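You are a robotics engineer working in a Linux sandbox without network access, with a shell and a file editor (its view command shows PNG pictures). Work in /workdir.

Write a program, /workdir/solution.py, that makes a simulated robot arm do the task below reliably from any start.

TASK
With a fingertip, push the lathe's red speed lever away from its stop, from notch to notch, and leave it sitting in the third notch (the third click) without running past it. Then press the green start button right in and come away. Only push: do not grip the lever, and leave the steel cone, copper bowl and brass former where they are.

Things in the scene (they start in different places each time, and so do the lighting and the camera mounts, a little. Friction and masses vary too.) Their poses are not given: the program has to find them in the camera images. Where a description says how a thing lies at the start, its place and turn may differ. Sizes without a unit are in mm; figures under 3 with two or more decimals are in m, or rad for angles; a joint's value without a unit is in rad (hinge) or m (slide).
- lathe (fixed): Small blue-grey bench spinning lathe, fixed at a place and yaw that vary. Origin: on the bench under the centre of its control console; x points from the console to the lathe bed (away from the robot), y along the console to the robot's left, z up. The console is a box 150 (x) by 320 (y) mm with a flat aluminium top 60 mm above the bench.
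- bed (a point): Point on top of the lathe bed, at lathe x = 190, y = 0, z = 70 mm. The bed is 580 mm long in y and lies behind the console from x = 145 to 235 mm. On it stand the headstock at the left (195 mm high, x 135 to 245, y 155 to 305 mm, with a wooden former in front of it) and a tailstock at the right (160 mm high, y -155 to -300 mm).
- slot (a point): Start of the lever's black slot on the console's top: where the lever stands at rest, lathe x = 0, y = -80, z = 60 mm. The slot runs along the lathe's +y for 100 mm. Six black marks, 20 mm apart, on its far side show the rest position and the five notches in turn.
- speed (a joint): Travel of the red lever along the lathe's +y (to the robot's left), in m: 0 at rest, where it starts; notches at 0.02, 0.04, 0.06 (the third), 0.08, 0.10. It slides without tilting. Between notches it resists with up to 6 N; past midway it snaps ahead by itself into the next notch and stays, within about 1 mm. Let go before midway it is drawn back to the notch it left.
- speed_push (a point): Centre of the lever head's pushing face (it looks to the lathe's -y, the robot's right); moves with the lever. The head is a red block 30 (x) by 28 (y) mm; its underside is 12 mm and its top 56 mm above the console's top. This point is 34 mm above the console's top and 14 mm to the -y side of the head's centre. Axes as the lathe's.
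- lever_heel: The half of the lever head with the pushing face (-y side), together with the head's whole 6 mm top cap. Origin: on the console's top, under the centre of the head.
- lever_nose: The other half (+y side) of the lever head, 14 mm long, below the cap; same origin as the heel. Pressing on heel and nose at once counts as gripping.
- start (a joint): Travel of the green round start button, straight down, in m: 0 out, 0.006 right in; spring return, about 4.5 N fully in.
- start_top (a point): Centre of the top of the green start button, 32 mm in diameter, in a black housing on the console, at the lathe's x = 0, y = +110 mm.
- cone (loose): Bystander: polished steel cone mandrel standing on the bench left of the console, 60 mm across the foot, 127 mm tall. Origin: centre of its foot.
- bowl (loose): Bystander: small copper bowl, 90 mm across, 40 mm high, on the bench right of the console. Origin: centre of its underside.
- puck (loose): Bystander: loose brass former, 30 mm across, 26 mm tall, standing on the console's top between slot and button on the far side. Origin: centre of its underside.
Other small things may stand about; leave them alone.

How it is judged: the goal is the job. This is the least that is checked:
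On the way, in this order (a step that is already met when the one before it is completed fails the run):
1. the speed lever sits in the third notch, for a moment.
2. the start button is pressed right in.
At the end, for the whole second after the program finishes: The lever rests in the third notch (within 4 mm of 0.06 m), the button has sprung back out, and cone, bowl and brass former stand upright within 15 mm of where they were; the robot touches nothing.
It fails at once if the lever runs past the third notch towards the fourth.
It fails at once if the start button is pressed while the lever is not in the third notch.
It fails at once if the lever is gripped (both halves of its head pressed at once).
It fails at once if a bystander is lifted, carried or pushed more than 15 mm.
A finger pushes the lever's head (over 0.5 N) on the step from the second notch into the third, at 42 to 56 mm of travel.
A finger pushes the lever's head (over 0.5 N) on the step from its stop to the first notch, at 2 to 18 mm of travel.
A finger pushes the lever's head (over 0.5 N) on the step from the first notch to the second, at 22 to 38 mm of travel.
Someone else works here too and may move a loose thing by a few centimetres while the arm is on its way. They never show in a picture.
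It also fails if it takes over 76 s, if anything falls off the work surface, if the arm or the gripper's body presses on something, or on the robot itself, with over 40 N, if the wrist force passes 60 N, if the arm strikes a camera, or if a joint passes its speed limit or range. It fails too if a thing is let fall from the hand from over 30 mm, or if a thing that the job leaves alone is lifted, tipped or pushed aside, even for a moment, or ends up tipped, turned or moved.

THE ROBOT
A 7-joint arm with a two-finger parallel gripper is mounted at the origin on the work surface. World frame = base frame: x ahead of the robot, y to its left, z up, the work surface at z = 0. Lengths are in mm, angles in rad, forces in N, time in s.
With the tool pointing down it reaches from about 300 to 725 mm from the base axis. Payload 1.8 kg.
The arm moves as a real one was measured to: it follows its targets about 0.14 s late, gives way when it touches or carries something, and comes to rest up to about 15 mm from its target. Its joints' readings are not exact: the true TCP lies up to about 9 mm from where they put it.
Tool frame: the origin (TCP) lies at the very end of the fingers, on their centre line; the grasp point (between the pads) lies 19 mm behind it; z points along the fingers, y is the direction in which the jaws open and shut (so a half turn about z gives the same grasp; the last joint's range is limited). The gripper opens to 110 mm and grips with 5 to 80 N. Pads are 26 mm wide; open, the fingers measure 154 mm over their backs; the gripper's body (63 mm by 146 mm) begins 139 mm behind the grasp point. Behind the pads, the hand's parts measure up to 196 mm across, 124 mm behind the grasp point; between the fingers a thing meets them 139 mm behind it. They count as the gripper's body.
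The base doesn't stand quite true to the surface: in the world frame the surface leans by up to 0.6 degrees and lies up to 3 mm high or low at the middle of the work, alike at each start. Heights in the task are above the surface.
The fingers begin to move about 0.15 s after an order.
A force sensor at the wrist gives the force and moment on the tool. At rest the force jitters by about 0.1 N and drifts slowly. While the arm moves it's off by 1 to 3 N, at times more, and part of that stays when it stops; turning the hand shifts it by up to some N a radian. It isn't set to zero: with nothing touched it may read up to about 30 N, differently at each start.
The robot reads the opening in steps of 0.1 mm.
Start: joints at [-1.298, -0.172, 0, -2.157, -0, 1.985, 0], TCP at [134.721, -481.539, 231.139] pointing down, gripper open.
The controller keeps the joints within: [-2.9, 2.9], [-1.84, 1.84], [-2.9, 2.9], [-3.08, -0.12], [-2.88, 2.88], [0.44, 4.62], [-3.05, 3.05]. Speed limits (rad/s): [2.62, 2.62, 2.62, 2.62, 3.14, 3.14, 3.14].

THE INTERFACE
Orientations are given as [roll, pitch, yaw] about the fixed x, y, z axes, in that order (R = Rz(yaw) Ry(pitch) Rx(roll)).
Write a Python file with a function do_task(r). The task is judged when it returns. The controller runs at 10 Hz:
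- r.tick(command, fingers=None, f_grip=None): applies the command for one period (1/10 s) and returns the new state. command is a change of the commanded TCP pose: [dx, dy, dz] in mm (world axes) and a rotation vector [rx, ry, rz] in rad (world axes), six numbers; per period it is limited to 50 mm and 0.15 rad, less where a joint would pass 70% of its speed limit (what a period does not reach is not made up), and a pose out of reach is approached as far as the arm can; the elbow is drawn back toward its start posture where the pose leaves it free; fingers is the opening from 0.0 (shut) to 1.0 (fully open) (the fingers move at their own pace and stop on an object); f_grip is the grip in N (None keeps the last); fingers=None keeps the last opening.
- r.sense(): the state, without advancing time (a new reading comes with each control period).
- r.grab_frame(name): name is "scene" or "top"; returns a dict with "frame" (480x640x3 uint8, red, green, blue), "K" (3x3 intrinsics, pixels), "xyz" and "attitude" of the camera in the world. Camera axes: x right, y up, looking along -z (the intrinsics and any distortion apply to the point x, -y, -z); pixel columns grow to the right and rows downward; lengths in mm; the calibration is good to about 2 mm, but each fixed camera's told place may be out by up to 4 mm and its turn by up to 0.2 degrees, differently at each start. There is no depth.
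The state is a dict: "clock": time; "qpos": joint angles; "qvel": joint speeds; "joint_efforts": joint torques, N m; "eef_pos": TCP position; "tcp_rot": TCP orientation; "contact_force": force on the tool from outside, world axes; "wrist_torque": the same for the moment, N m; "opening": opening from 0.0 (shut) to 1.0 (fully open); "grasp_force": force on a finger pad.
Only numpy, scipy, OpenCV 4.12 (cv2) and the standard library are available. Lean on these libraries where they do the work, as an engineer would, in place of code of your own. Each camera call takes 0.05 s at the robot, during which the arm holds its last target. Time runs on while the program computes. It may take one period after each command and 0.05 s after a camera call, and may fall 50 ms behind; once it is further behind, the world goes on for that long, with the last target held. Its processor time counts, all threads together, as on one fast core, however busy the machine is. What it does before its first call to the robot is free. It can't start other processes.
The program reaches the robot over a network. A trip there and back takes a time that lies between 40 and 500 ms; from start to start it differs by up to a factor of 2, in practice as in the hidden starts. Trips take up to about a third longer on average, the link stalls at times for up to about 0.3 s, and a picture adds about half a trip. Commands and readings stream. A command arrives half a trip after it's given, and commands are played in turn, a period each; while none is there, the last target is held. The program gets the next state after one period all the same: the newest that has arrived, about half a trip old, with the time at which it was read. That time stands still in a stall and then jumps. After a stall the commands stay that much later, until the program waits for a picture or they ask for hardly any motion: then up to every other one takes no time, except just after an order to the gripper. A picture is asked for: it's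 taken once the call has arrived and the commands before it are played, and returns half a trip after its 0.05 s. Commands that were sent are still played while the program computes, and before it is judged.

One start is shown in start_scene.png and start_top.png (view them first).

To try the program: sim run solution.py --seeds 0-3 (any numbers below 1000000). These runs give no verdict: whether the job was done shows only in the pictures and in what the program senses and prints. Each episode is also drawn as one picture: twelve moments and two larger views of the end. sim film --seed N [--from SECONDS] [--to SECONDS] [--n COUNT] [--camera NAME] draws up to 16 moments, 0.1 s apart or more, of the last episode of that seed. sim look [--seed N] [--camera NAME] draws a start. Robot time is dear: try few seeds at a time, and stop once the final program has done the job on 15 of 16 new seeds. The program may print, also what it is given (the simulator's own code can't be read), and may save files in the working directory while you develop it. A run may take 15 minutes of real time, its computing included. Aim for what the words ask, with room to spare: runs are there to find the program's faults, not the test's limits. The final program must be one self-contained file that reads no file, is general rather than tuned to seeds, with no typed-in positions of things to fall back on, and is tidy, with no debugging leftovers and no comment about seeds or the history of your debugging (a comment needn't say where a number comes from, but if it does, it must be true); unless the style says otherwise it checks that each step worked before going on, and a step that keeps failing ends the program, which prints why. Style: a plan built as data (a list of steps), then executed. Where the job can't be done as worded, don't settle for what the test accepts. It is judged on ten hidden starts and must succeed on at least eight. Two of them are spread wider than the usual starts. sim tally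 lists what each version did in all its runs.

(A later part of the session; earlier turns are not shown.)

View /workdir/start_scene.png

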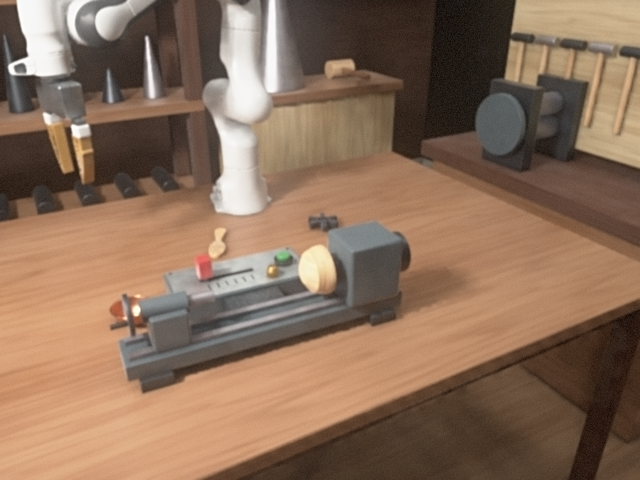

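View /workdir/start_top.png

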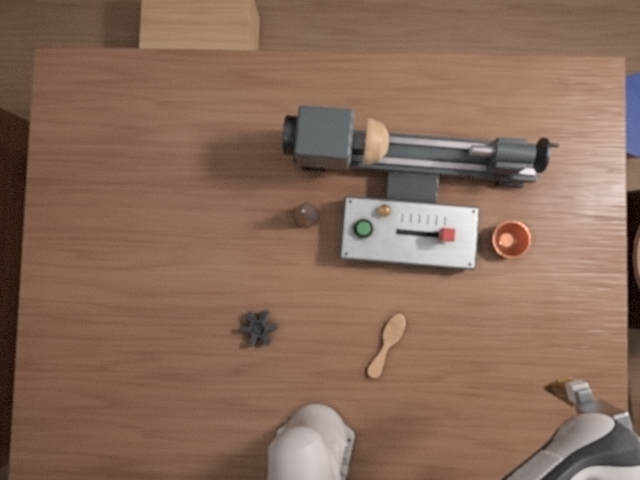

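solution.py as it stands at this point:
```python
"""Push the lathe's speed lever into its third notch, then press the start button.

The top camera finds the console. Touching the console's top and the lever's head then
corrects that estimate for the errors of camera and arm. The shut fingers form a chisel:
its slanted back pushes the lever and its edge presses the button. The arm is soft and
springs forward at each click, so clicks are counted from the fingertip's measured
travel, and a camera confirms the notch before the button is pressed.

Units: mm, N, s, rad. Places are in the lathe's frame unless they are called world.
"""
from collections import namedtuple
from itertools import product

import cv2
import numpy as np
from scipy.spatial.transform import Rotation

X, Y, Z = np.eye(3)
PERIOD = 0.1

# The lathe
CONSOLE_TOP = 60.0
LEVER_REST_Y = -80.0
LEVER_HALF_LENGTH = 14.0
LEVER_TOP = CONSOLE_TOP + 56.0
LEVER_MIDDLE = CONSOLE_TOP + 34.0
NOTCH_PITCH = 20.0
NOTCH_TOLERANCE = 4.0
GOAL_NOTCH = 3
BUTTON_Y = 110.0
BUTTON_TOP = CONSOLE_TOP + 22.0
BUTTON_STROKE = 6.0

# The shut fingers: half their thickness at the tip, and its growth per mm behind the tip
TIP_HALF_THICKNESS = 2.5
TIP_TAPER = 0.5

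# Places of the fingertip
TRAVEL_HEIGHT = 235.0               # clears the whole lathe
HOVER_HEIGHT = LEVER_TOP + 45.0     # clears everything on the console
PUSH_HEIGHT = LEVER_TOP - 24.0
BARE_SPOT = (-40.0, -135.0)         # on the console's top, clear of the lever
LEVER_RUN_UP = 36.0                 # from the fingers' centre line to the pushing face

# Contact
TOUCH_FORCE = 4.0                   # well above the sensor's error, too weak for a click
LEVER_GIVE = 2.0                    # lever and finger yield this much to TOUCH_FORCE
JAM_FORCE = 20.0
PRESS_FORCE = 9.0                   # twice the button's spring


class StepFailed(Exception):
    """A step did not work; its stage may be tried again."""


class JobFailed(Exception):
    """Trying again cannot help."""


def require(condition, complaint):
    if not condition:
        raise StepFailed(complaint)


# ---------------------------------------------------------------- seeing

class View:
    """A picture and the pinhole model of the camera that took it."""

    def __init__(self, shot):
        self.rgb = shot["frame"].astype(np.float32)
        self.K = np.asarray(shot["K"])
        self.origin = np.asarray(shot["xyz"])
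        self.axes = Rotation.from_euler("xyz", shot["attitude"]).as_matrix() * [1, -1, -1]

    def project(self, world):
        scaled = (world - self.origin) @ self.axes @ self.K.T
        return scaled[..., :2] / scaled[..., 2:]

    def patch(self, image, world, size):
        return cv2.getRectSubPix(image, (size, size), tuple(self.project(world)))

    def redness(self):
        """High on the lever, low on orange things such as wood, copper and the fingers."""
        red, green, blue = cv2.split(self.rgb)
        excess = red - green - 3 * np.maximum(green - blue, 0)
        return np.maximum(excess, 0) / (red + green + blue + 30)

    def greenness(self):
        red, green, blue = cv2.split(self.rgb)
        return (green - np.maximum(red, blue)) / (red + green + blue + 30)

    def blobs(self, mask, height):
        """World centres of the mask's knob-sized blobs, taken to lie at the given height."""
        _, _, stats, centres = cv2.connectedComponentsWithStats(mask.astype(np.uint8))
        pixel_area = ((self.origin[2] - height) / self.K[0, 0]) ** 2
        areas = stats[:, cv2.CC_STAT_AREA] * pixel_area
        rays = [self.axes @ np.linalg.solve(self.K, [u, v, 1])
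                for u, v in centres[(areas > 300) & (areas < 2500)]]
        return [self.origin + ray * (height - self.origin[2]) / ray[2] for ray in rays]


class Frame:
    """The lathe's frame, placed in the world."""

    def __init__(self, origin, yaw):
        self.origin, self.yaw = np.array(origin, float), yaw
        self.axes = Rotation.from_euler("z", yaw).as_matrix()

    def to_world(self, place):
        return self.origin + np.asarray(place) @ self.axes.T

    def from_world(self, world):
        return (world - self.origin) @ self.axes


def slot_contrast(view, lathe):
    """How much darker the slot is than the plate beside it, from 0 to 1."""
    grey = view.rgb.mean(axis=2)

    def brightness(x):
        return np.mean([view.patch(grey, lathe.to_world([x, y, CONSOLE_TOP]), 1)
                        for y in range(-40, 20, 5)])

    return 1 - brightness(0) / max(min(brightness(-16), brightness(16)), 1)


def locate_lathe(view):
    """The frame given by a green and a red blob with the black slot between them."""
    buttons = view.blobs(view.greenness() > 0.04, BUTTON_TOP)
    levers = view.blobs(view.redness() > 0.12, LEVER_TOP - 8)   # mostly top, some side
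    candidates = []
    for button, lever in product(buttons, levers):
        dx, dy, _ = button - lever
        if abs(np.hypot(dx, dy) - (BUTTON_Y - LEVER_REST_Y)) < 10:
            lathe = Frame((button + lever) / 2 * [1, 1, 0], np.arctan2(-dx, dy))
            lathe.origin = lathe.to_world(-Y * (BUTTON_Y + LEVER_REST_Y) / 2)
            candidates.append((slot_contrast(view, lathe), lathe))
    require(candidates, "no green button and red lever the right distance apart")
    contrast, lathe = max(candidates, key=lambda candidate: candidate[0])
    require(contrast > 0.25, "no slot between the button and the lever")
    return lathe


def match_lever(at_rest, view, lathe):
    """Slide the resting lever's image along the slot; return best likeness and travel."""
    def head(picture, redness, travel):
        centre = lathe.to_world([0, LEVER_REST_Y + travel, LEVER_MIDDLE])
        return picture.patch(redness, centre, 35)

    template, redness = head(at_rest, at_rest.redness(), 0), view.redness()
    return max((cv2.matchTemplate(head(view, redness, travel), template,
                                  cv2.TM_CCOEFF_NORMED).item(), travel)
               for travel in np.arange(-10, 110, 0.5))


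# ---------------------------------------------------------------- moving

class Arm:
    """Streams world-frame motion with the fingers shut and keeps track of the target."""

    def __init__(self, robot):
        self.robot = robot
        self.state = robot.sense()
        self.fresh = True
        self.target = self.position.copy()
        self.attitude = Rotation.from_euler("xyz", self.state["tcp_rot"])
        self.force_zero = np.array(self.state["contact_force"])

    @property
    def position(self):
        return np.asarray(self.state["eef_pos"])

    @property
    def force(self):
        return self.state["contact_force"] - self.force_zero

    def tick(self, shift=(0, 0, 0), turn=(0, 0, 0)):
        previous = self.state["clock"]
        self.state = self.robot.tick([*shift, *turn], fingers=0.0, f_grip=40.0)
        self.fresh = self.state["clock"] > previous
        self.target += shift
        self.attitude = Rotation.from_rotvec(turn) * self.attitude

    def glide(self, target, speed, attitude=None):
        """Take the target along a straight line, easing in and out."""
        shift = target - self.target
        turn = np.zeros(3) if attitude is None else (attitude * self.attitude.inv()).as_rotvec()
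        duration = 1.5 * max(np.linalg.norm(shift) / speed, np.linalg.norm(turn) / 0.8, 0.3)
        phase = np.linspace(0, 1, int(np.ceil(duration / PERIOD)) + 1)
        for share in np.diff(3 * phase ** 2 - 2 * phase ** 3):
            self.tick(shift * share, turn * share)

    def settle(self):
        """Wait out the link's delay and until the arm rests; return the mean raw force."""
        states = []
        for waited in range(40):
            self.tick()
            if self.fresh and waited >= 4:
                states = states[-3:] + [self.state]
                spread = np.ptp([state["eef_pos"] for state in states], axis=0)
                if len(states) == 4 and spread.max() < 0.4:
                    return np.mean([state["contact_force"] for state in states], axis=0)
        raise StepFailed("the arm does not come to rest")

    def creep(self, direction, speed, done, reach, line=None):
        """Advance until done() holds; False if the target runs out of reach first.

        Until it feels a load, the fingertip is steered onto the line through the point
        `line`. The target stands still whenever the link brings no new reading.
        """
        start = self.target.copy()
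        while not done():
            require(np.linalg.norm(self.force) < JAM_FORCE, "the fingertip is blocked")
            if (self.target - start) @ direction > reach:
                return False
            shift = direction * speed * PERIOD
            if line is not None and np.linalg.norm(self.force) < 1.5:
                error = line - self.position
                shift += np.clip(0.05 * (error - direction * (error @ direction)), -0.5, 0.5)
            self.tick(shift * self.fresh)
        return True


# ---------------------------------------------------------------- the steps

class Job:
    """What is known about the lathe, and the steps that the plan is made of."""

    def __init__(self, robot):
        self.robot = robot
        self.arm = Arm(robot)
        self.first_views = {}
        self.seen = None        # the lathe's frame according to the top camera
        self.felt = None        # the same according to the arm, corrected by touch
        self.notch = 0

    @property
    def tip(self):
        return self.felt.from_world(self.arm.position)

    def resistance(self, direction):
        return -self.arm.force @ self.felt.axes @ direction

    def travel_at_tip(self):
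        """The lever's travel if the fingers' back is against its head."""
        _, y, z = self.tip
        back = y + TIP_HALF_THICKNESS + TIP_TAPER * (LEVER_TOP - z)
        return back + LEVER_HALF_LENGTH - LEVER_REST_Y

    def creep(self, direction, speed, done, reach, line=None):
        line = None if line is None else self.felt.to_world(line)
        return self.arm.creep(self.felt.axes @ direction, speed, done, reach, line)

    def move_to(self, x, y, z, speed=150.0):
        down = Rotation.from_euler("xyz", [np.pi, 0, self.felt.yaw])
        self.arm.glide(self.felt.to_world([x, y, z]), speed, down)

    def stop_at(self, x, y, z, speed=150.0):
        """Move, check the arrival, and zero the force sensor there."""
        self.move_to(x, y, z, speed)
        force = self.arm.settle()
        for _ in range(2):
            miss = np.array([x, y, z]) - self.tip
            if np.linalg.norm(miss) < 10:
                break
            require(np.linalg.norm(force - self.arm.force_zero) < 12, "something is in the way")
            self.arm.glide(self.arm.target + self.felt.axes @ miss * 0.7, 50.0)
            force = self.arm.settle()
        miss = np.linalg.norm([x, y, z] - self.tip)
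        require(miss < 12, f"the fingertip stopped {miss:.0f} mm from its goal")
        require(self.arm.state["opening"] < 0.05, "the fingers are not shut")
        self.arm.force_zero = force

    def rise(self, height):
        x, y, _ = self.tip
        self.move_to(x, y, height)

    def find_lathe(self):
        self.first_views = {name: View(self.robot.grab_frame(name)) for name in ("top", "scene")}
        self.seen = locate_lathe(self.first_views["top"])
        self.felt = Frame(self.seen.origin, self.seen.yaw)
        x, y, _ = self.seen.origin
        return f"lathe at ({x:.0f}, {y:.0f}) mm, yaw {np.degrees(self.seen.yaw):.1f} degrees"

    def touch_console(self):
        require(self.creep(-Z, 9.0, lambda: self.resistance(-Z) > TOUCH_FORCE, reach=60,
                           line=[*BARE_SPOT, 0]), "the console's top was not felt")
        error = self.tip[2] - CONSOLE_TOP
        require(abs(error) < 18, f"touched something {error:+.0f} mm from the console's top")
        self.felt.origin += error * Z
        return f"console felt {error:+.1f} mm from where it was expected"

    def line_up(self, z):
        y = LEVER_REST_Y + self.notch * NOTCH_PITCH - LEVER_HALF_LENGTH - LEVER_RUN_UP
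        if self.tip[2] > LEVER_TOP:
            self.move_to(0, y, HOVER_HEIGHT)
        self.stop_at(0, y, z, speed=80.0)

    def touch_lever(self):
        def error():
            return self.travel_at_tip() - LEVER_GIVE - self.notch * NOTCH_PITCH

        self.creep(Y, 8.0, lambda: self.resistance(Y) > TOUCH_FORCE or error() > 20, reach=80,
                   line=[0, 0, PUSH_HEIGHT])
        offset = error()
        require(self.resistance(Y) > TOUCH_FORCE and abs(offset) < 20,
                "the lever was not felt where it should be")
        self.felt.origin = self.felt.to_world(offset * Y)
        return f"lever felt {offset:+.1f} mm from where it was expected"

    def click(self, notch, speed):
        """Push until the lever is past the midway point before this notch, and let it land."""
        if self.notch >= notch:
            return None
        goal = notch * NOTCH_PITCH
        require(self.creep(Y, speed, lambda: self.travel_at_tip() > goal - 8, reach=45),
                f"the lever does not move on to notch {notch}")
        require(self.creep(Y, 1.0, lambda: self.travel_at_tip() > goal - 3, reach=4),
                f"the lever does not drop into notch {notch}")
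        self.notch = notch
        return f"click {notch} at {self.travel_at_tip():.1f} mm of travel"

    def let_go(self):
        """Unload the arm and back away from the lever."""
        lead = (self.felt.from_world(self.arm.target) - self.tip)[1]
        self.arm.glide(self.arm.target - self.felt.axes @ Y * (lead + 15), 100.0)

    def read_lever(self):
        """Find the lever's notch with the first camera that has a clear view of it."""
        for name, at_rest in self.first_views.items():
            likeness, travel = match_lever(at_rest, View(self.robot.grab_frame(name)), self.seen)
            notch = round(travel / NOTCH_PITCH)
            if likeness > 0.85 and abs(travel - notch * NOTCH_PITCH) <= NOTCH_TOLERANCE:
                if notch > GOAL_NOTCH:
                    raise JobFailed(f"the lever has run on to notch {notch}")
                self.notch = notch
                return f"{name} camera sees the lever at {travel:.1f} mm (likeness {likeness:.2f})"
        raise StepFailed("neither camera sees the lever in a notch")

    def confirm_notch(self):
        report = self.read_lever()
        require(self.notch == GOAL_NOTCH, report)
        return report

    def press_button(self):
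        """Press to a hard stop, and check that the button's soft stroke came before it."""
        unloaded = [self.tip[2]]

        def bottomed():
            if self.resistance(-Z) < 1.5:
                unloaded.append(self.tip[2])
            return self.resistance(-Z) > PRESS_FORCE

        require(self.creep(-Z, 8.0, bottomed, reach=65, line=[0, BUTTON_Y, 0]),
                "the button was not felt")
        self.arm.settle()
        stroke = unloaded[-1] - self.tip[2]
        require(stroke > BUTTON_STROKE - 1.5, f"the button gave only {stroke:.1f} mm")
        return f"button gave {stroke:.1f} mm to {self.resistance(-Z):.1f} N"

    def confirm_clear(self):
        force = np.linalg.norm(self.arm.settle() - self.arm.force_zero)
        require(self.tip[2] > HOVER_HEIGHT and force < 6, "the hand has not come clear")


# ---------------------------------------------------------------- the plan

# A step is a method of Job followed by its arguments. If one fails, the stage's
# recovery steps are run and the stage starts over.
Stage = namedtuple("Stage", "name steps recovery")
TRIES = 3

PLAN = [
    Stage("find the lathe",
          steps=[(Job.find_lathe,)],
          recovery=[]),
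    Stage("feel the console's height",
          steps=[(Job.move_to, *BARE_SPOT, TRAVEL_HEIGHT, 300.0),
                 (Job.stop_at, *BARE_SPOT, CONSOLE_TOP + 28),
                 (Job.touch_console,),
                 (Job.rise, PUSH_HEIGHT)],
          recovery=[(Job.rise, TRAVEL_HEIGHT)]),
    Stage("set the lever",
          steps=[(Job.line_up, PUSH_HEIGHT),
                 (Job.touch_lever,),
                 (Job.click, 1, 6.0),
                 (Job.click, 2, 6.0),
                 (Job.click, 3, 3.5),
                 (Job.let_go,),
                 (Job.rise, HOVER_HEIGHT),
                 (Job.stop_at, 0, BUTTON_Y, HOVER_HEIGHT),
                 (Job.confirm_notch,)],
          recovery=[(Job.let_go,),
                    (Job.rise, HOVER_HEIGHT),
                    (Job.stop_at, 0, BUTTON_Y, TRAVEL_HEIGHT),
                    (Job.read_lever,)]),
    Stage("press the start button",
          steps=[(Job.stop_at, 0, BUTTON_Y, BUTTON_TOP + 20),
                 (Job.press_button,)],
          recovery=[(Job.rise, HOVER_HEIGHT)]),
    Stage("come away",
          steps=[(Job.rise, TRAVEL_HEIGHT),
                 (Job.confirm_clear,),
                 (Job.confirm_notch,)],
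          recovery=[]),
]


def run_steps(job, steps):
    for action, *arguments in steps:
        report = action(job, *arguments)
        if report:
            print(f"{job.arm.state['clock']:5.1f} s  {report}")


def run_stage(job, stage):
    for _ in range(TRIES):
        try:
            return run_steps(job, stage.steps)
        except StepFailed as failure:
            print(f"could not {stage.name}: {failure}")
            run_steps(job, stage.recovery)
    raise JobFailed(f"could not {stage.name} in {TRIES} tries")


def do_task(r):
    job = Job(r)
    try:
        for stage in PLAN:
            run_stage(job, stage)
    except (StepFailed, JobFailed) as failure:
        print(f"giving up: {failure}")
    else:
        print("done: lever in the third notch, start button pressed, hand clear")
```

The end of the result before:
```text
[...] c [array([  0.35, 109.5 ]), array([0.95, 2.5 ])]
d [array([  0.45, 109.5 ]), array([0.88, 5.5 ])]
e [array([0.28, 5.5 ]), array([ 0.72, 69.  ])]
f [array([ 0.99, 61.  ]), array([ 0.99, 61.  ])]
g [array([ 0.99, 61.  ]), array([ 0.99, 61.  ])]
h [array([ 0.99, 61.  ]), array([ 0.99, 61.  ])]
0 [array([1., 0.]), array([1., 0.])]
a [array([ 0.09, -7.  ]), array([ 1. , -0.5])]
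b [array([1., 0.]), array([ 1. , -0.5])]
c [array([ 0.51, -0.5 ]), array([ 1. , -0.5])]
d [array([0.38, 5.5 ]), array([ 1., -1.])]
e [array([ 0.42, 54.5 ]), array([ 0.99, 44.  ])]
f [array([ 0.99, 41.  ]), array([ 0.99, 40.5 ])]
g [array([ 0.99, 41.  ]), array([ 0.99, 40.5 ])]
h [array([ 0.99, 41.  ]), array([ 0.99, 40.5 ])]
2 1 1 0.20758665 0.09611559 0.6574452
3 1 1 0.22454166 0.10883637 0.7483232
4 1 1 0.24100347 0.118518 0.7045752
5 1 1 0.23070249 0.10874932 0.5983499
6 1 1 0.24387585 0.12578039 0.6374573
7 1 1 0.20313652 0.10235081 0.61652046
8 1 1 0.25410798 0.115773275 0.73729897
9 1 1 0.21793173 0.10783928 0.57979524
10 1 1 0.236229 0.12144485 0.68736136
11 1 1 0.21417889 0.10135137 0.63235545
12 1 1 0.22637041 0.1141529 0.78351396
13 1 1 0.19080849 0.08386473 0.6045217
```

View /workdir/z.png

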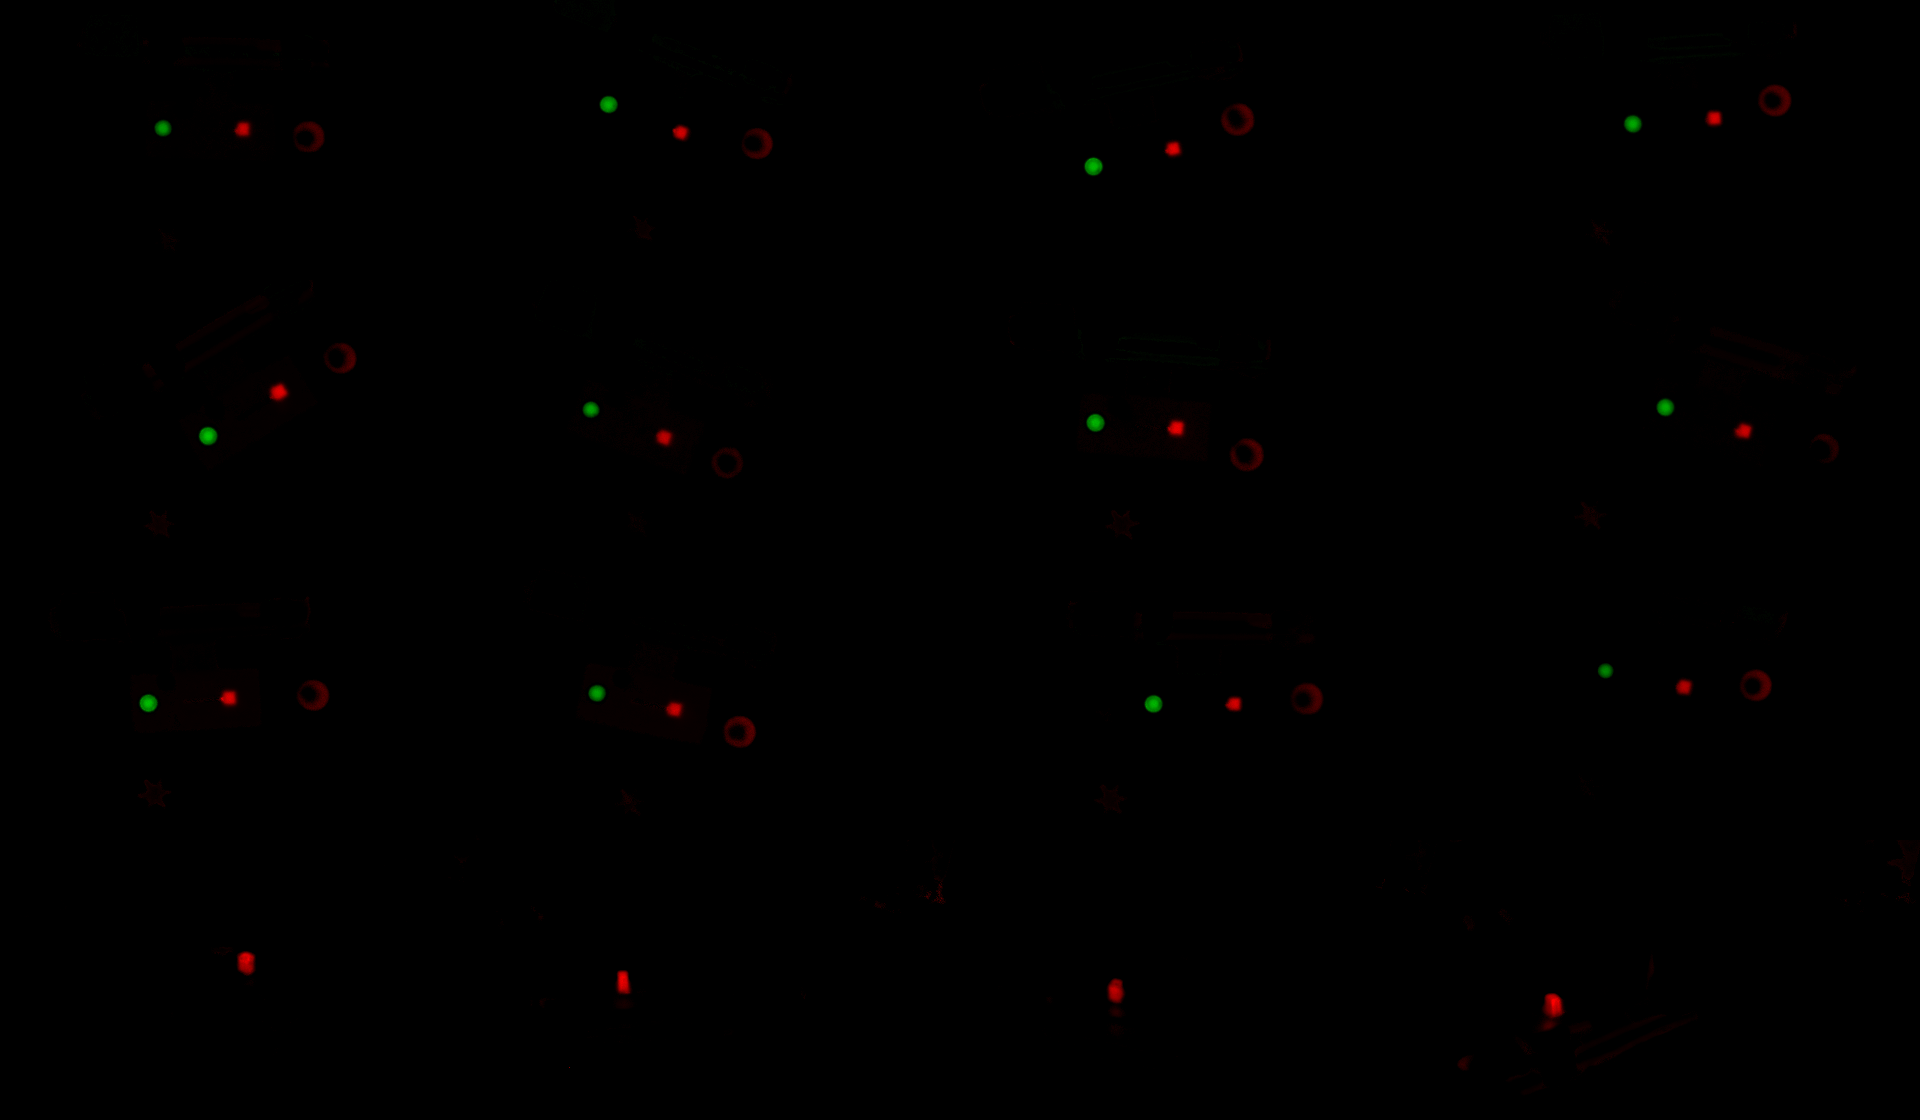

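```bash
cd /workdir; python3 - <<'E'
s=open('solution.py').read()
s=s.replace("""        x, y, _ = self.tip
        self.move_to(x, y, height)""","""        x, y, _ = self.felt.from_world(self.arm.target)
        self.move_to(x, y, height)""")
open('solution.py','w').write(s)
E
cat > dev.py <<'E'
exec(open('/workdir/solution.py').read())
import pickle
_do=do_task;LOG=[];J=[]
_t=Arm.tick
def tick(self,*a,**k):
    _t(self,*a,**k);j=J[0]
    if j.seen is not None: LOG.append((self.state['clock'],*j.seen.from_world(self.target),*j.seen.from_world(self.position),*(self.force@j.seen.axes),j.travel_at_tip()))
Arm.tick=tick
_i=Job.__init__
def init(self,r): _i(self,r);J.append(self)
Job.__init__=init
def do_task(r):
    _do(r);np.savetxt(f'/workdir/data/log_{int(J[0].seen.origin[0])}.txt',LOG,fmt='%7.1f')
E
cat > exp2.py <<'E'
exec(open('/workdir/solution.py').read())
def do_task(r):
    j=Job(r);j.find_lathe();j.move_to(0,110,235,300)
    for dx,dy in [(0,0),(-10,0),(-20,0),(-34,0),(0,-12),(0,-21),(-45,0)]:
        j.stop_at(dx,110+dy,BUTTON_TOP+20);un=[0]
        def b():
            if j.resistance(-Z)<1.5: un.append(j.tip[2])
            return j.resistance(-Z)>9
        j.creep(-Z,12,b,80,line=[dx,110+dy,0]);j.arm.settle()
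        print(dx,dy,j.tip.round(1),round(un[-1],1),round(un[-1]-j.tip[2],1),j.resistance(-Z).round(1),j.arm.state['clock']);j.rise(BUTTON_TOP+25)
E
sim run dev.py --seeds 2-3; sim run exp2.py --seeds 4
```

```text
seed 2: ran (42.42 s)
  peaks (forces smoothed over 0.04 s; joint_speed as a share of its limit): {'wrist_N': 10.9, 'joint_speed': 0.17}
  printed:
      0.0 s  lathe at (439, -70) mm, yaw -20.8 degrees
      8.2 s  console felt +5.0 mm from where it was expected
     14.3 s  lever felt -1.0 mm from where it was expected
     17.8 s  click 1 at 18.2 mm of travel
     21.5 s  click 2 at 40.1 mm of travel
     26.9 s  click 3 at 59.7 mm of travel
     30.7 s  top camera sees the lever at 61.0 mm (likeness 0.99)
     38.2 s  button gave 6.6 mm to 10.6 N
     40.8 s  top camera sees the lever at 60.0 mm (likeness 0.99)
    done: lever in the third notch, start button pressed, hand clear
seed 3: ran (46.48 s)
  peaks (forces smoothed over 0.04 s; joint_speed as a share of its limit): {'wrist_N': 10.86, 'joint_speed': 0.14}
  printed:
      0.0 s  lathe at (446, -186) mm, yaw 12.0 degrees
      8.9 s  console felt +6.5 mm from where it was expected
     15.7 s  lever felt -1.1 mm from where it was expected
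     19.6 s  click 1 at 19.9 mm of travel
     23.0 s  click 2 at 37.9 mm of travel
     28.1 s  click 3 at 57.9 mm of travel
     34.4 s  top camera sees the lever at 57.0 mm (likeness 0.96)
     42.2 s  button gave 6.2 mm to 10.3 N
     44.8 s  scene camera sees the lever at 60.0 mm (likeness 0.99)
    done: lever in the third notch, start button pressed, hand clear
seed 2 drawn, picture: /workdir/pics/film_10_2.png
seed 3 drawn, picture: /workdir/pics/film_10_3.png
2 run
seed 4: ran (56.37 s)
  peaks (forces smoothed over 0.04 s; joint_speed as a share of its limit): {'wrist_N': 12.21, 'joint_speed': 0.17}
  printed:
    0 0 [  1.1 108.1  83.4] 90.7 7.3 12.0 12.4
    -10 0 [-12.6 107.9  82.6] 90.1 7.5 10.9 19.8083
    -20 0 [-22.1 107.8  78.6] 81.8 3.2 10.7 25.7
    -34 0 [-35.4 109.4  67. ] 68.2 1.2 11.2 34.4
    0 -12 [-1.9 93.8 79.6] 86.6 7.0 10.4 40.6
    0 -21 [ 0.  83.  67.7] 77.4 9.7 10.7 47.3
    -45 0 [-45.6 108.8  66.9] 67.7 0.7 11.4 54.3083
seed 4 drawn, picture: /workdir/pics/film_11_4.png
1 run
```

```bash
cd /workdir; cat > exp2.py <<'E'
exec(open('/workdir/solution.py').read())
def do_task(r):
    j=Job(r);j.find_lathe();j.move_to(0,110,235,300)
    for dx in [-19,-15,12,17,22,27,32,37]:
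        j.stop_at(dx,110,BUTTON_TOP+18);un=[0];tr=[]
        def b():
            if j.resistance(-Z)<1.5: un.append(j.tip[2])
            else: tr.append((j.tip[0],j.tip[2],j.resistance(-Z),j.resistance(X)))
            return j.resistance(-Z)>8
        j.creep(-Z,12,b,80,line=[dx,110,0]);j.arm.settle()
        print(dx,j.tip.round(1),round(un[-1],1),round(un[-1]-j.tip[2],1),j.resistance(-Z).round(1),j.arm.state['clock'],np.round(tr[::3],1).tolist());j.rise(BUTTON_TOP+25)
E
sim run exp2.py --seeds 4; awk '$1>26 && $1<29 || $1>13 && $1<20' data/log_445.txt
```

View /workdir/pics/film_10_3.png

```text
seed 4: ran (51.87 s)
  peaks (forces smoothed over 0.04 s; joint_speed as a share of its limit): {'wrist_N': 10.52, 'joint_speed': 0.17}
  printed:
    -19 [-17.6 108.3  81.7] 89.9 8.3 10.1 11.7 [[-18.0, 89.4, 1.7, 0.6], [-18.0, 88.2, 2.5, 0.5], [-17.9, 86.0, 3.3, 0.8], [-17.8, 84.0, 3.9, 1.2], [-17.7, 82.5, 6.3, 1.7], [-17.6, 82.1, 8.0, 2.5]]
    -15 [-14.7 107.4  82.4] 89.2 6.8 9.8 17.1 [[-15.0, 88.8, 1.8, 0.4], [-14.9, 86.5, 2.5, 0.7], [-14.8, 84.6, 4.0, 1.1], [-14.7, 83.1, 6.0, 1.7], [-14.7, 82.7, 7.7, 2.5]]
    12 [  9.2 105.5  83.7] 90.1 6.4 9.1 22.4 [[8.9, 90.0, 1.6, -0.2], [9.0, 87.9, 2.6, 0.4], [9.1, 86.0, 3.4, 0.9], [9.1, 84.1, 4.4, 1.3], [9.1, 83.9, 6.4, 1.9]]
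    17 [ 16.4 109.   83.6] 89.9 6.3 9.7 27.7083 [[16.2, 89.6, 1.7, 0.4], [16.3, 87.5, 3.0, 0.4], [16.3, 85.6, 3.5, 1.0], [16.3, 83.9, 6.0, 1.8], [16.4, 83.7, 7.7, 2.0]]
    22 [ 19.8 108.7  83.5] 90.2 6.7 9.3 33.0 [[19.4, 89.8, 1.5, 0.5], [19.5, 88.5, 1.9, 0.8], [19.6, 86.4, 3.3, 0.9], [19.7, 84.5, 4.1, 1.4], [19.7, 83.8, 6.0, 1.8], [19.8, 83.6, 8.1, 2.5]]
    27 [ 25.7 109.1  83. ] 90.5 7.5 10.1 38.5 [[25.3, 89.9, 1.5, 0.2], [25.4, 88.8, 2.3, 0.4], [25.5, 86.5, 3.1, 1.1], [25.5, 84.7, 3.9, 1.1], [25.6, 83.6, 5.6, 1.7], [25.6, 83.3, 7.7, 2.1]]
    32 [ 30.4 109.   82.2] 89.8 7.7 10.1 44.1 [[29.8, 89.6, 1.6, 0.1], [29.9, 88.0, 3.0, 0.5], [30.1, 85.9, 3.8, 0.8], [30.2, 84.0, 4.4, 1.2], [30.3, 83.0, 6.1, 1.4], [30.3, 82.6, 7.7, 2.0]]
    37 [ 37.  109.8  78.8] 80.3 1.5 10.2 49.9083 [[36.8, 80.1, 2.5, 0.6], [36.9, 79.9, 3.0, 0.7], [36.9, 79.6, 5.2, 1.2], [37.0, 79.3, 7.3, 1.7]]
seed 4 drawn, picture: /workdir/pics/film_12_4.png
1 run
   13.1    -1.0  -113.2   100.5     4.2  -118.7    96.3    -0.3    -0.3     0.1    -9.1
   13.2    -1.3  -112.4   100.6     4.4  -118.3    96.3    -0.2    -0.0     0.1    -8.7
   13.3    -1.5  -111.6   100.7     4.6  -117.8    96.1    -0.4    -0.1     0.3    -8.1
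   13.4    -1.7  -110.8   100.8     4.6  -117.2    95.8     0.3    -0.4    -0.0    -7.4
   13.5    -1.9  -110.0   100.9     4.5  -116.6    95.4    -0.2    -0.1    -0.4    -6.5
   13.6    -2.2  -109.2   101.1     4.4  -116.0    95.0     0.2    -0.0    -0.1    -5.7
   13.7    -2.4  -108.4   101.3     4.4  -115.4    94.6    -0.0    -0.3     0.2    -4.9
   13.8    -2.6  -107.6   101.5     4.4  -114.8    94.3     0.1    -0.6     0.3    -4.2
   13.9    -2.8  -106.8   101.7     4.3  -114.1    94.1    -0.1    -0.1     0.0    -3.4
   14.0    -3.0  -106.0   101.9     4.1  -113.4    94.2    -0.3     0.1     0.2    -2.8
   14.1    -3.2  -105.2   102.1     3.9  -112.6    94.4    -0.3     0.3     0.0    -2.1
   14.2    -3.4  -104.4   102.3     3.7  -111.8    94.7     0.2    -0.2    -0.1    -1.5
   14.3    -3.6  -103.6   102.5     3.5  -111.1    95.0     0.1    -0.1    -0.1    -0.9
   14.4    -3.8  -102.8   102.7     3.2  -110.6    95.5     0.6    -0.6     0.1    -0.6
   14.5    -3.9  -102.0   102.8     3.0  -110.5    96.0     0.4    -0.4    -0.3    -0.7
   14.6    -4.1  -101.2   103.0     2.8  -110.2    96.4     0.1    -1.2    -0.0    -0.6
   14.7    -4.2  -100.4   103.1     2.7  -110.0    96.8    -0.0    -1.3    -0.1    -0.6
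   14.8    -4.4   -99.6   103.2     2.6  -109.7    97.1    -0.2    -1.8    -0.1    -0.5
   14.9    -4.4   -98.8   103.2     2.4  -109.4    97.4     0.1    -2.0    -0.0    -0.3
   15.0    -4.4   -98.0   103.2     2.3  -109.1    97.7     0.2    -2.3    -0.5    -0.2
   15.1    -4.4   -97.2   103.2     2.2  -108.8    98.0     0.3    -2.3    -0.1    -0.0
   15.2    -4.4   -96.4   103.2     2.1  -108.5    98.2     0.0    -3.1    -0.5     0.1
   15.3    -4.4   -95.6   103.2     2.1  -108.2    98.5     0.5    -3.1    -0.4     0.3
   15.4    -4.4   -94.8   103.2     2.0  -108.0    98.6     0.4    -3.4    -0.2     0.4
   15.5    -4.4   -94.0   103.2     2.0  -107.8    98.7     0.5    -3.9    -0.5     0.6
   15.6    -4.4   -93.2   103.2     2.0  -107.7    98.7     0.6    -4.0    -0.2     0.7
   15.7    -4.4   -92.4   103.2     2.1  -107.5    98.7     0.5    -4.4    -0.7     0.9
   15.8    -4.4   -91.8   103.2     2.1  -107.4    98.7     0.4    -4.7    -0.6     2.1
   15.9    -4.4   -91.2   103.2     2.1  -107.2    98.8     0.2    -4.9    -0.3     2.3
   16.0    -4.4   -90.6   103.2     2.1  -107.1    98.8     0.1    -5.1    -0.7     2.4
   16.1    -4.4   -90.0   103.2     2.1  -107.0    98.8     0.4    -5.4    -0.8     2.5
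   16.2    -4.4   -89.4   103.2     2.1  -106.8    98.8     0.5    -5.6    -0.5     2.6
   16.3    -4.4   -88.8   103.2     2.1  -106.7    98.8     0.2    -5.8    -0.7     2.8
   16.4    -4.4   -88.2   103.2     2.1  -106.6    98.8    -0.2    -5.6    -0.5     2.9
   16.5    -4.4   -87.6   103.2     2.1  -106.4    99.0    -0.0    -5.9    -0.5     2.9
   16.6    -4.4   -87.0   103.2     2.2  -106.2    99.3    -0.2    -5.9    -0.4     3.0
   16.7    -4.4   -86.4   103.2     2.2  -106.0    99.5    -0.1    -6.2    -0.7     3.1
   16.8    -4.4   -85.8   103.2     2.2  -105.9    99.7    -0.1    -6.2    -0.7     3.2
   16.9    -4.4   -85.2   103.2     2.2  -105.7    99.7    -0.1    -6.3    -0.5     3.3
   17.0    -4.4   -84.6   103.2     2.2  -105.6    99.7    -0.1    -6.6    -0.5     3.4
   17.1    -4.4   -84.0   103.2     2.2  -105.5    99.7    -0.2    -7.1    -0.7     3.6
   17.2    -4.4   -83.4   103.2     2.2  -105.4    99.7    -0.1    -7.0    -0.8     3.7
   17.3    -4.4   -82.8   103.2     2.2  -105.2    99.7    -0.1    -7.3    -1.0     3.8
   17.4    -4.4   -82.2   103.2     2.2  -105.1    99.7    -0.3    -7.4    -0.8     3.9
   17.5    -4.4   -81.6   103.2     2.2  -105.0    99.7    -0.1    -7.5    -1.2     4.0
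   17.6    -4.4   -81.0   103.2     2.3  -104.9    99.8     0.0    -7.9    -0.9     4.2
   17.7    -4.4   -80.4   103.2     2.3  -104.7    99.8    -0.0    -7.7    -1.1     4.3
   17.8    -4.4   -79.8   103.2     2.3  -104.6    99.8    -0.2    -7.8    -0.9     4.4
   17.9    -4.4   -79.2   103.2     2.3  -104.4    99.8     0.2    -7.9    -1.0     4.6
   18.0    -4.4   -78.6   103.2     2.3  -104.3    99.8    -0.2    -8.4    -0.6     4.7
   18.1    -4.4   -78.0   103.2     2.3  -104.1   100.0    -0.1    -8.7    -0.7     4.8
   18.2    -4.4   -77.4   103.2     2.3  -103.8   100.3     0.0    -8.7    -0.7     4.9
   18.3    -4.4   -76.8   103.2     2.3  -103.5   100.5     0.0    -8.4    -0.4     5.1
   18.4    -4.4   -76.2   103.2     2.3  -103.3   100.6    -0.0    -8.9    -0.7     5.3
   18.5    -4.4   -75.6   103.2     2.3  -103.1   100.6     0.2    -8.9    -0.6     5.4
   18.6    -4.4   -75.0   103.2     2.4  -102.9   100.6     0.0    -9.1    -0.9     5.7
   18.7    -4.4   -74.4   103.2     2.4  -102.6   100.6     0.1    -9.0    -1.1     5.9
   18.8    -4.4   -73.8   103.2     2.4  -102.3   100.6     0.1    -9.4    -1.0     6.2
   18.9    -4.4   -73.2   103.2     2.4  -102.0   100.7    -0.2    -9.5    -0.9     6.6
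   19.0    -4.4   -72.6   103.2     2.4  -101.5   100.7    -0.3    -9.4    -0.7     7.1
   19.1    -4.4   -72.0   103.2     2.4  -100.9   100.7    -0.2    -9.2    -1.0     7.6
   19.2    -4.4   -71.4   103.2     2.4  -100.0   100.6    -0.5    -8.9    -0.7     8.5
   19.3    -4.4   -70.8   103.2     2.4   -98.8   100.6    -0.5    -7.8    -0.1     9.8
   19.4    -4.4   -70.2   103.2     2.4   -96.6   100.4    -0.8    -5.6     1.1    12.1
   19.5    -4.4   -70.1   103.2     2.4   -92.7   100.3     0.4    -3.5     1.7    16.1
   19.6    -4.4   -70.0   103.2     2.4   -88.9   100.3    -0.2    -4.2     1.0    19.9
   19.7    -4.4   -69.4   103.2     2.2   -87.5   100.4     0.5    -4.1     0.4    21.1
   19.8    -4.4   -68.8   103.2     2.3   -87.1   100.3     0.2    -4.2     0.9    21.6
   19.9    -4.4   -68.2   103.2     2.3   -87.0   100.3     0.0    -4.0     1.2    21.7
   26.1    -4.4   -39.3   103.2     2.3   -63.8   100.4     0.2    -7.9    -0.7    44.9
   26.2    -4.4   -38.9   103.2     2.3   -63.7   100.4     0.2    -7.9    -0.8    45.0
   26.3    -4.4   -38.6   103.2     2.3   -63.6   100.4     0.1    -8.5    -0.9    45.1
   26.4    -4.4   -38.2   103.2     2.3   -63.5   100.4     0.0    -8.5    -0.8    45.2
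   26.5    -4.4   -37.9   103.2     2.3   -63.3   100.4     0.1    -8.4    -0.9    45.4
   26.6    -4.4   -37.5   103.2     2.3   -63.2   100.4    -0.2    -8.7    -1.2    45.5
   26.7    -4.4   -37.2   103.2     2.3   -63.0   100.4    -0.1    -8.8    -1.0    45.6
   26.8    -4.4   -36.8   103.2     2.3   -62.9   100.4    -0.0    -8.9    -0.9    45.8
   26.9    -4.4   -36.5   103.2     2.3   -62.7   100.4     0.1    -9.0    -1.1    46.0
   27.0    -4.4   -36.1   103.2     2.3   -62.6   100.4    -0.1    -9.1    -1.2    46.1
   27.1    -4.4   -35.8   103.2     2.3   -62.3   100.4    -0.3    -9.1    -1.0    46.3
   27.2    -4.4   -35.4   103.2     2.3   -62.1   100.4    -0.1    -9.2    -1.0    46.6
   27.3    -4.4   -35.1   103.2     2.3   -61.8   100.4    -0.1    -9.2    -1.2    46.8
   27.4    -4.4   -34.7   103.2     2.3   -61.5   100.4    -0.3    -9.1    -1.3    47.1
   27.5    -4.4   -34.4   103.2     2.3   -61.2   100.4    -0.3    -9.1    -1.2    47.5
   27.6    -4.4   -34.0   103.2     2.3   -60.7   100.4     0.0    -9.1    -1.2    48.0
   27.7    -4.4   -33.7   103.2     2.3   -60.0   100.4    -0.1    -8.7    -0.6    48.7
   27.8    -4.4   -33.3   103.2     2.3   -59.1   100.3    -0.3    -7.8    -0.5    49.6
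   27.9    -4.4   -33.0   103.2     2.4   -57.6   100.3     0.5    -6.2    -0.1    51.2
   28.0    -4.4   -32.6   103.2     2.4   -55.0   100.1    -0.6    -3.2     1.1    53.9
   28.1    -4.4   -32.5   103.2     2.4   -51.0   100.0     0.2    -3.0     0.6    57.9
   28.2    -4.4   -35.0   103.2     2.3   -48.5   100.0    -0.2    -3.8     0.3    60.4
   28.3    -4.4   -41.2   103.2     2.2   -47.7   100.1     0.4    -2.9     0.7    61.2
   28.4    -4.4   -49.2   103.2     2.2   -47.6   100.1     0.7    -2.6     0.7    61.2
   28.5    -4.4   -57.3   103.2     1.8   -48.1   100.1     0.8    -0.5     0.3    60.8
   28.6    -4.4   -63.5   103.2    -0.2   -48.8    99.8     0.1     0.3    -0.7    60.2
   28.7    -4.4   -66.0   103.2    -2.7   -51.5    99.8     0.4     0.0    -0.2    57.5
   28.8    -4.4   -66.0   106.7    -4.6   -55.2   100.6    -0.3     0.5    -0.4    53.4
   28.9    -4.4   -66.0   115.9    -5.6   -59.1   101.9    -0.4    -0.3    -0.5    48.8
```

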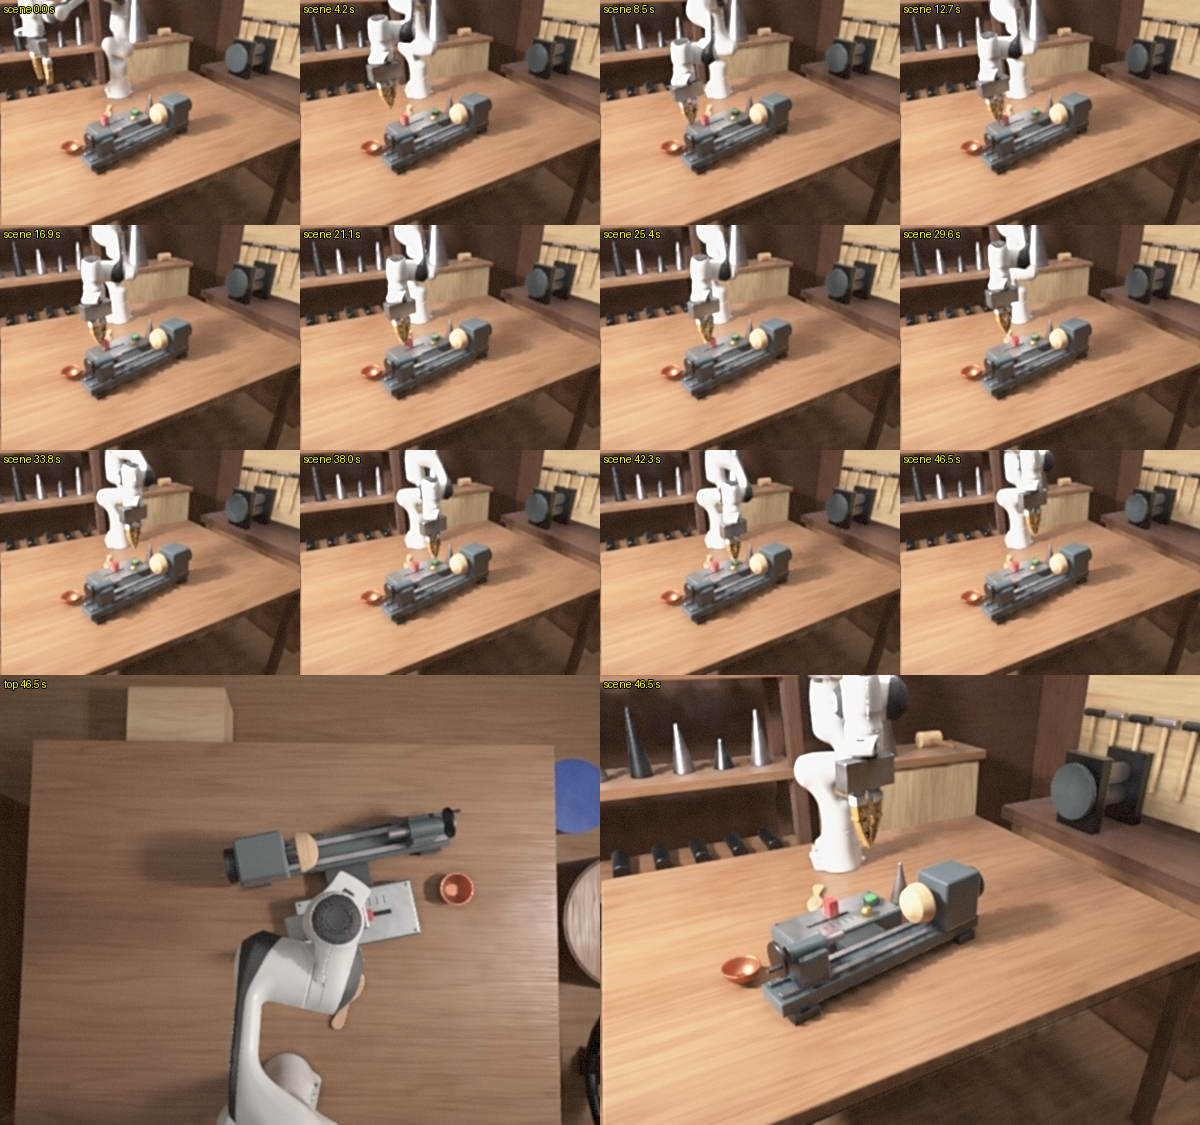

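```bash
cd /workdir; python3 - <<'E'
s=open('solution.py').read()
def rep(a,b):
    global s
    assert s.count(a)==1,a
    s=s.replace(a,b)
rep("# well above the sensor's error, too weak for a click","# above the sensor's usual error, too weak for a click")
rep("# lever and finger yield this much to TOUCH_FORCE","# lever and finger yield about this much to TOUCH_FORCE")
rep("""        if self.tip[2] > LEVER_TOP:
            self.move_to(0, y, HOVER_HEIGHT)
        self.stop_at(0, y, z, speed=80.0)
""","""        self.stop_at(0, y, z, speed=100.0)
""")
a=s.index("    def read_lever");b=s.index("    def confirm_notch")
s=s[:a]+'''    def read_lever(self):
        """Find the lever's notch with whichever camera has the clearer view of it."""
        likeness, travel = max(match_lever(at_rest, View(self.robot.grab_frame(name)), self.seen)
                               for name, at_rest in self.first_views.items())
        require(likeness > 0.85, "neither camera sees the lever clearly")
        notch = round(travel / NOTCH_PITCH)
        report = f"lever seen at {travel:.1f} mm (likeness {likeness:.2f})"
        require(abs(travel - notch * NOTCH_PITCH) <= NOTCH_TOLERANCE, report)
        if notch > GOAL_NOTCH:
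            raise JobFailed(f"the lever has run on to notch {notch}")
        self.notch = notch
        return report

    def lever_is_set(self):
        return self.notch == GOAL_NOTCH

'''+s[b:]
rep("require(self.notch == GOAL_NOTCH, report)","require(self.lever_is_set(), report)")
rep("""# A step is a method of Job followed by its arguments. If one fails, the stage's
# recovery steps are run and the stage starts over.
Stage = namedtuple("Stage", "name steps recovery")""","""# A step is a method of Job followed by its arguments. If one fails, the stage's recovery
# steps are run and the stage starts over, unless its aim then turns out to be met.
Stage = namedtuple("Stage", "name steps recovery met", defaults=[(), lambda job: False])""")
rep("""          steps=[(Job.find_lathe,)],
          recovery=[]),""","""          steps=[(Job.find_lathe,)]),""")
rep("""                 (Job.confirm_notch,)],
          recovery=[]),""","""                 (Job.confirm_notch,)]),""")
rep("(Job.stop_at, 0, BUTTON_Y, HOVER_HEIGHT),","(Job.move_to, 0, BUTTON_Y, HOVER_HEIGHT),")
rep("""                    (Job.stop_at, 0, BUTTON_Y, TRAVEL_HEIGHT),
                    (Job.read_lever,)]),""","""                    (Job.move_to, 0, BUTTON_Y, TRAVEL_HEIGHT),
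                    (Job.read_lever,),
                    (Job.line_up, HOVER_HEIGHT)],
          met=Job.lever_is_set),""")
rep("""          steps=[(Job.stop_at, 0, BUTTON_Y, BUTTON_TOP + 20),""","""          steps=[(Job.move_to, 0, BUTTON_Y, HOVER_HEIGHT),
                 (Job.stop_at, 0, BUTTON_Y, BUTTON_TOP + 20),""")
rep("""            run_steps(job, stage.recovery)
""","""        run_steps(job, stage.recovery)
        if stage.met(job):
            return
""")
rep("""            return run_steps(job, stage.steps)
""","""            run_steps(job, stage.steps)
            return
""")
open('solution.py','w').write(s)
E
cat > stress1.py <<'E'
exec(open('/workdir/dev.py').read())
_d=do_task
class Late:
    def __init__(s,r): s.r=r;s.q=[r.sense()]*4
    def sense(s): return s.q[0]
    def tick(s,*a,**k): s.q.append(s.r.tick(*a,**k));return s.q.pop(0)
    def grab_frame(s,n): return s.r.grab_frame(n)
def do_task(r): _d(Late(r))
E
cat > stress2.py <<'E'
exec(open('/workdir/dev.py').read())
st=PLAN[2].steps;n=[0]
def flaky(job,notch,speed):
    n[0]+=1
    if n[0]>1: return Job.click(job,notch,speed)
st[4]=(flaky,3,3.5)
E
sim run stress1.py --seeds 4; sim run stress2.py --seeds 14; awk '$1>25 && $11>50 && $11<70' data/log_529.txt | head -24
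```

```text
seed 4: ran (45.08 s)
  peaks (forces smoothed over 0.04 s; joint_speed as a share of its limit): {'wrist_N': 12.96, 'joint_speed': 0.16}
  printed:
      0.0 s  lathe at (529, -54) mm, yaw -22.0 degrees
      8.7 s  console felt +6.1 mm from where it was expected
     15.9 s  lever felt +0.8 mm from where it was expected
     19.6 s  click 1 at 18.7 mm of travel
     23.1 s  click 2 at 38.6 mm of travel
     28.1 s  click 3 at 58.5 mm of travel
     31.1 s  lever seen at 61.0 mm (likeness 0.99)
     40.2 s  button gave 6.7 mm to 12.4 N
     43.0 s  lever seen at 61.0 mm (likeness 0.99)
    done: lever in the third notch, start button pressed, hand clear
seed 4 drawn, picture: /workdir/pics/film_13_4.png
1 run
seed 14: ran (64.28 s)
  peaks (forces smoothed over 0.04 s; joint_speed as a share of its limit): {'wrist_N': 11.15, 'joint_speed': 0.13}
  printed:
      0.0 s  lathe at (520, -60) mm, yaw 31.5 degrees
     10.9 s  console felt +7.9 mm from where it was expected
     17.4 s  lever felt -6.3 mm from where it was expected
     21.1 s  click 1 at 20.2 mm of travel
     24.6 s  click 2 at 39.7 mm of travel
    could not set the lever: lever seen at 41.0 mm (likeness 0.99)
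     30.2 s  lever seen at 41.0 mm (likeness 0.99)
     41.4 s  lever felt +0.7 mm from where it was expected
     48.1 s  click 3 at 58.8 mm of travel
     51.2 s  lever seen at 61.0 mm (likeness 0.99)
     59.9 s  button gave 6.2 mm to 10.8 N
     62.5 s  lever seen at 61.0 mm (likeness 0.99)
    done: lever in the third notch, start button pressed, hand clear
seed 14 drawn, picture: /workdir/pics/film_14_14.png
1 run
   27.9     3.2   -32.6    99.6    -1.2   -55.9    99.1    -0.6    -6.1     1.6    51.3
   28.0     3.2   -32.3    99.6    -1.2   -53.0    99.1    -0.7    -3.7     0.7    54.1
   28.1     3.2   -32.2    99.6    -1.2   -48.7    99.2    -0.1    -2.5     0.4    58.5
   28.2     3.2   -35.4    99.6    -1.2   -46.4    99.1    -0.6    -3.4     0.9    60.7
   28.3     3.2   -43.2    99.6    -1.2   -46.0    99.1    -0.3    -3.5     0.9    61.2
   28.4     3.2   -52.6    99.6    -1.2   -45.8    99.2    -0.1    -3.4     1.0    61.4
   28.5     3.2   -60.4    99.6    -1.2   -45.6    99.2    -0.0    -3.5     0.8    61.5
   28.6     3.2   -63.7    99.6    -1.2   -45.5    99.1    -0.3    -3.5     1.3    61.6
   28.7     3.2   -63.7   103.3    -1.2   -45.5    99.2    -0.2    -3.7     1.1    61.7
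   28.8     3.2   -63.7   113.0    -1.1   -45.6    99.2    -0.5    -2.5     0.6    61.5
   28.9     3.2   -63.7   126.2    -1.0   -46.6    99.1     0.2     0.6    -0.1    60.6
   29.0     3.2   -63.7   140.5    -0.4   -49.4    99.1     0.1     1.0    -0.4    57.8
   29.1     3.2   -63.7   153.7     0.6   -54.7    99.1     0.3     0.4     0.4    52.5
   30.6     0.6    77.9   167.1     0.7   -19.8   164.6     1.3    -0.4     0.9    54.6
   30.7     0.4    88.8   167.1    -0.2    -5.6   165.5    -0.8     0.2     0.1    68.4
```

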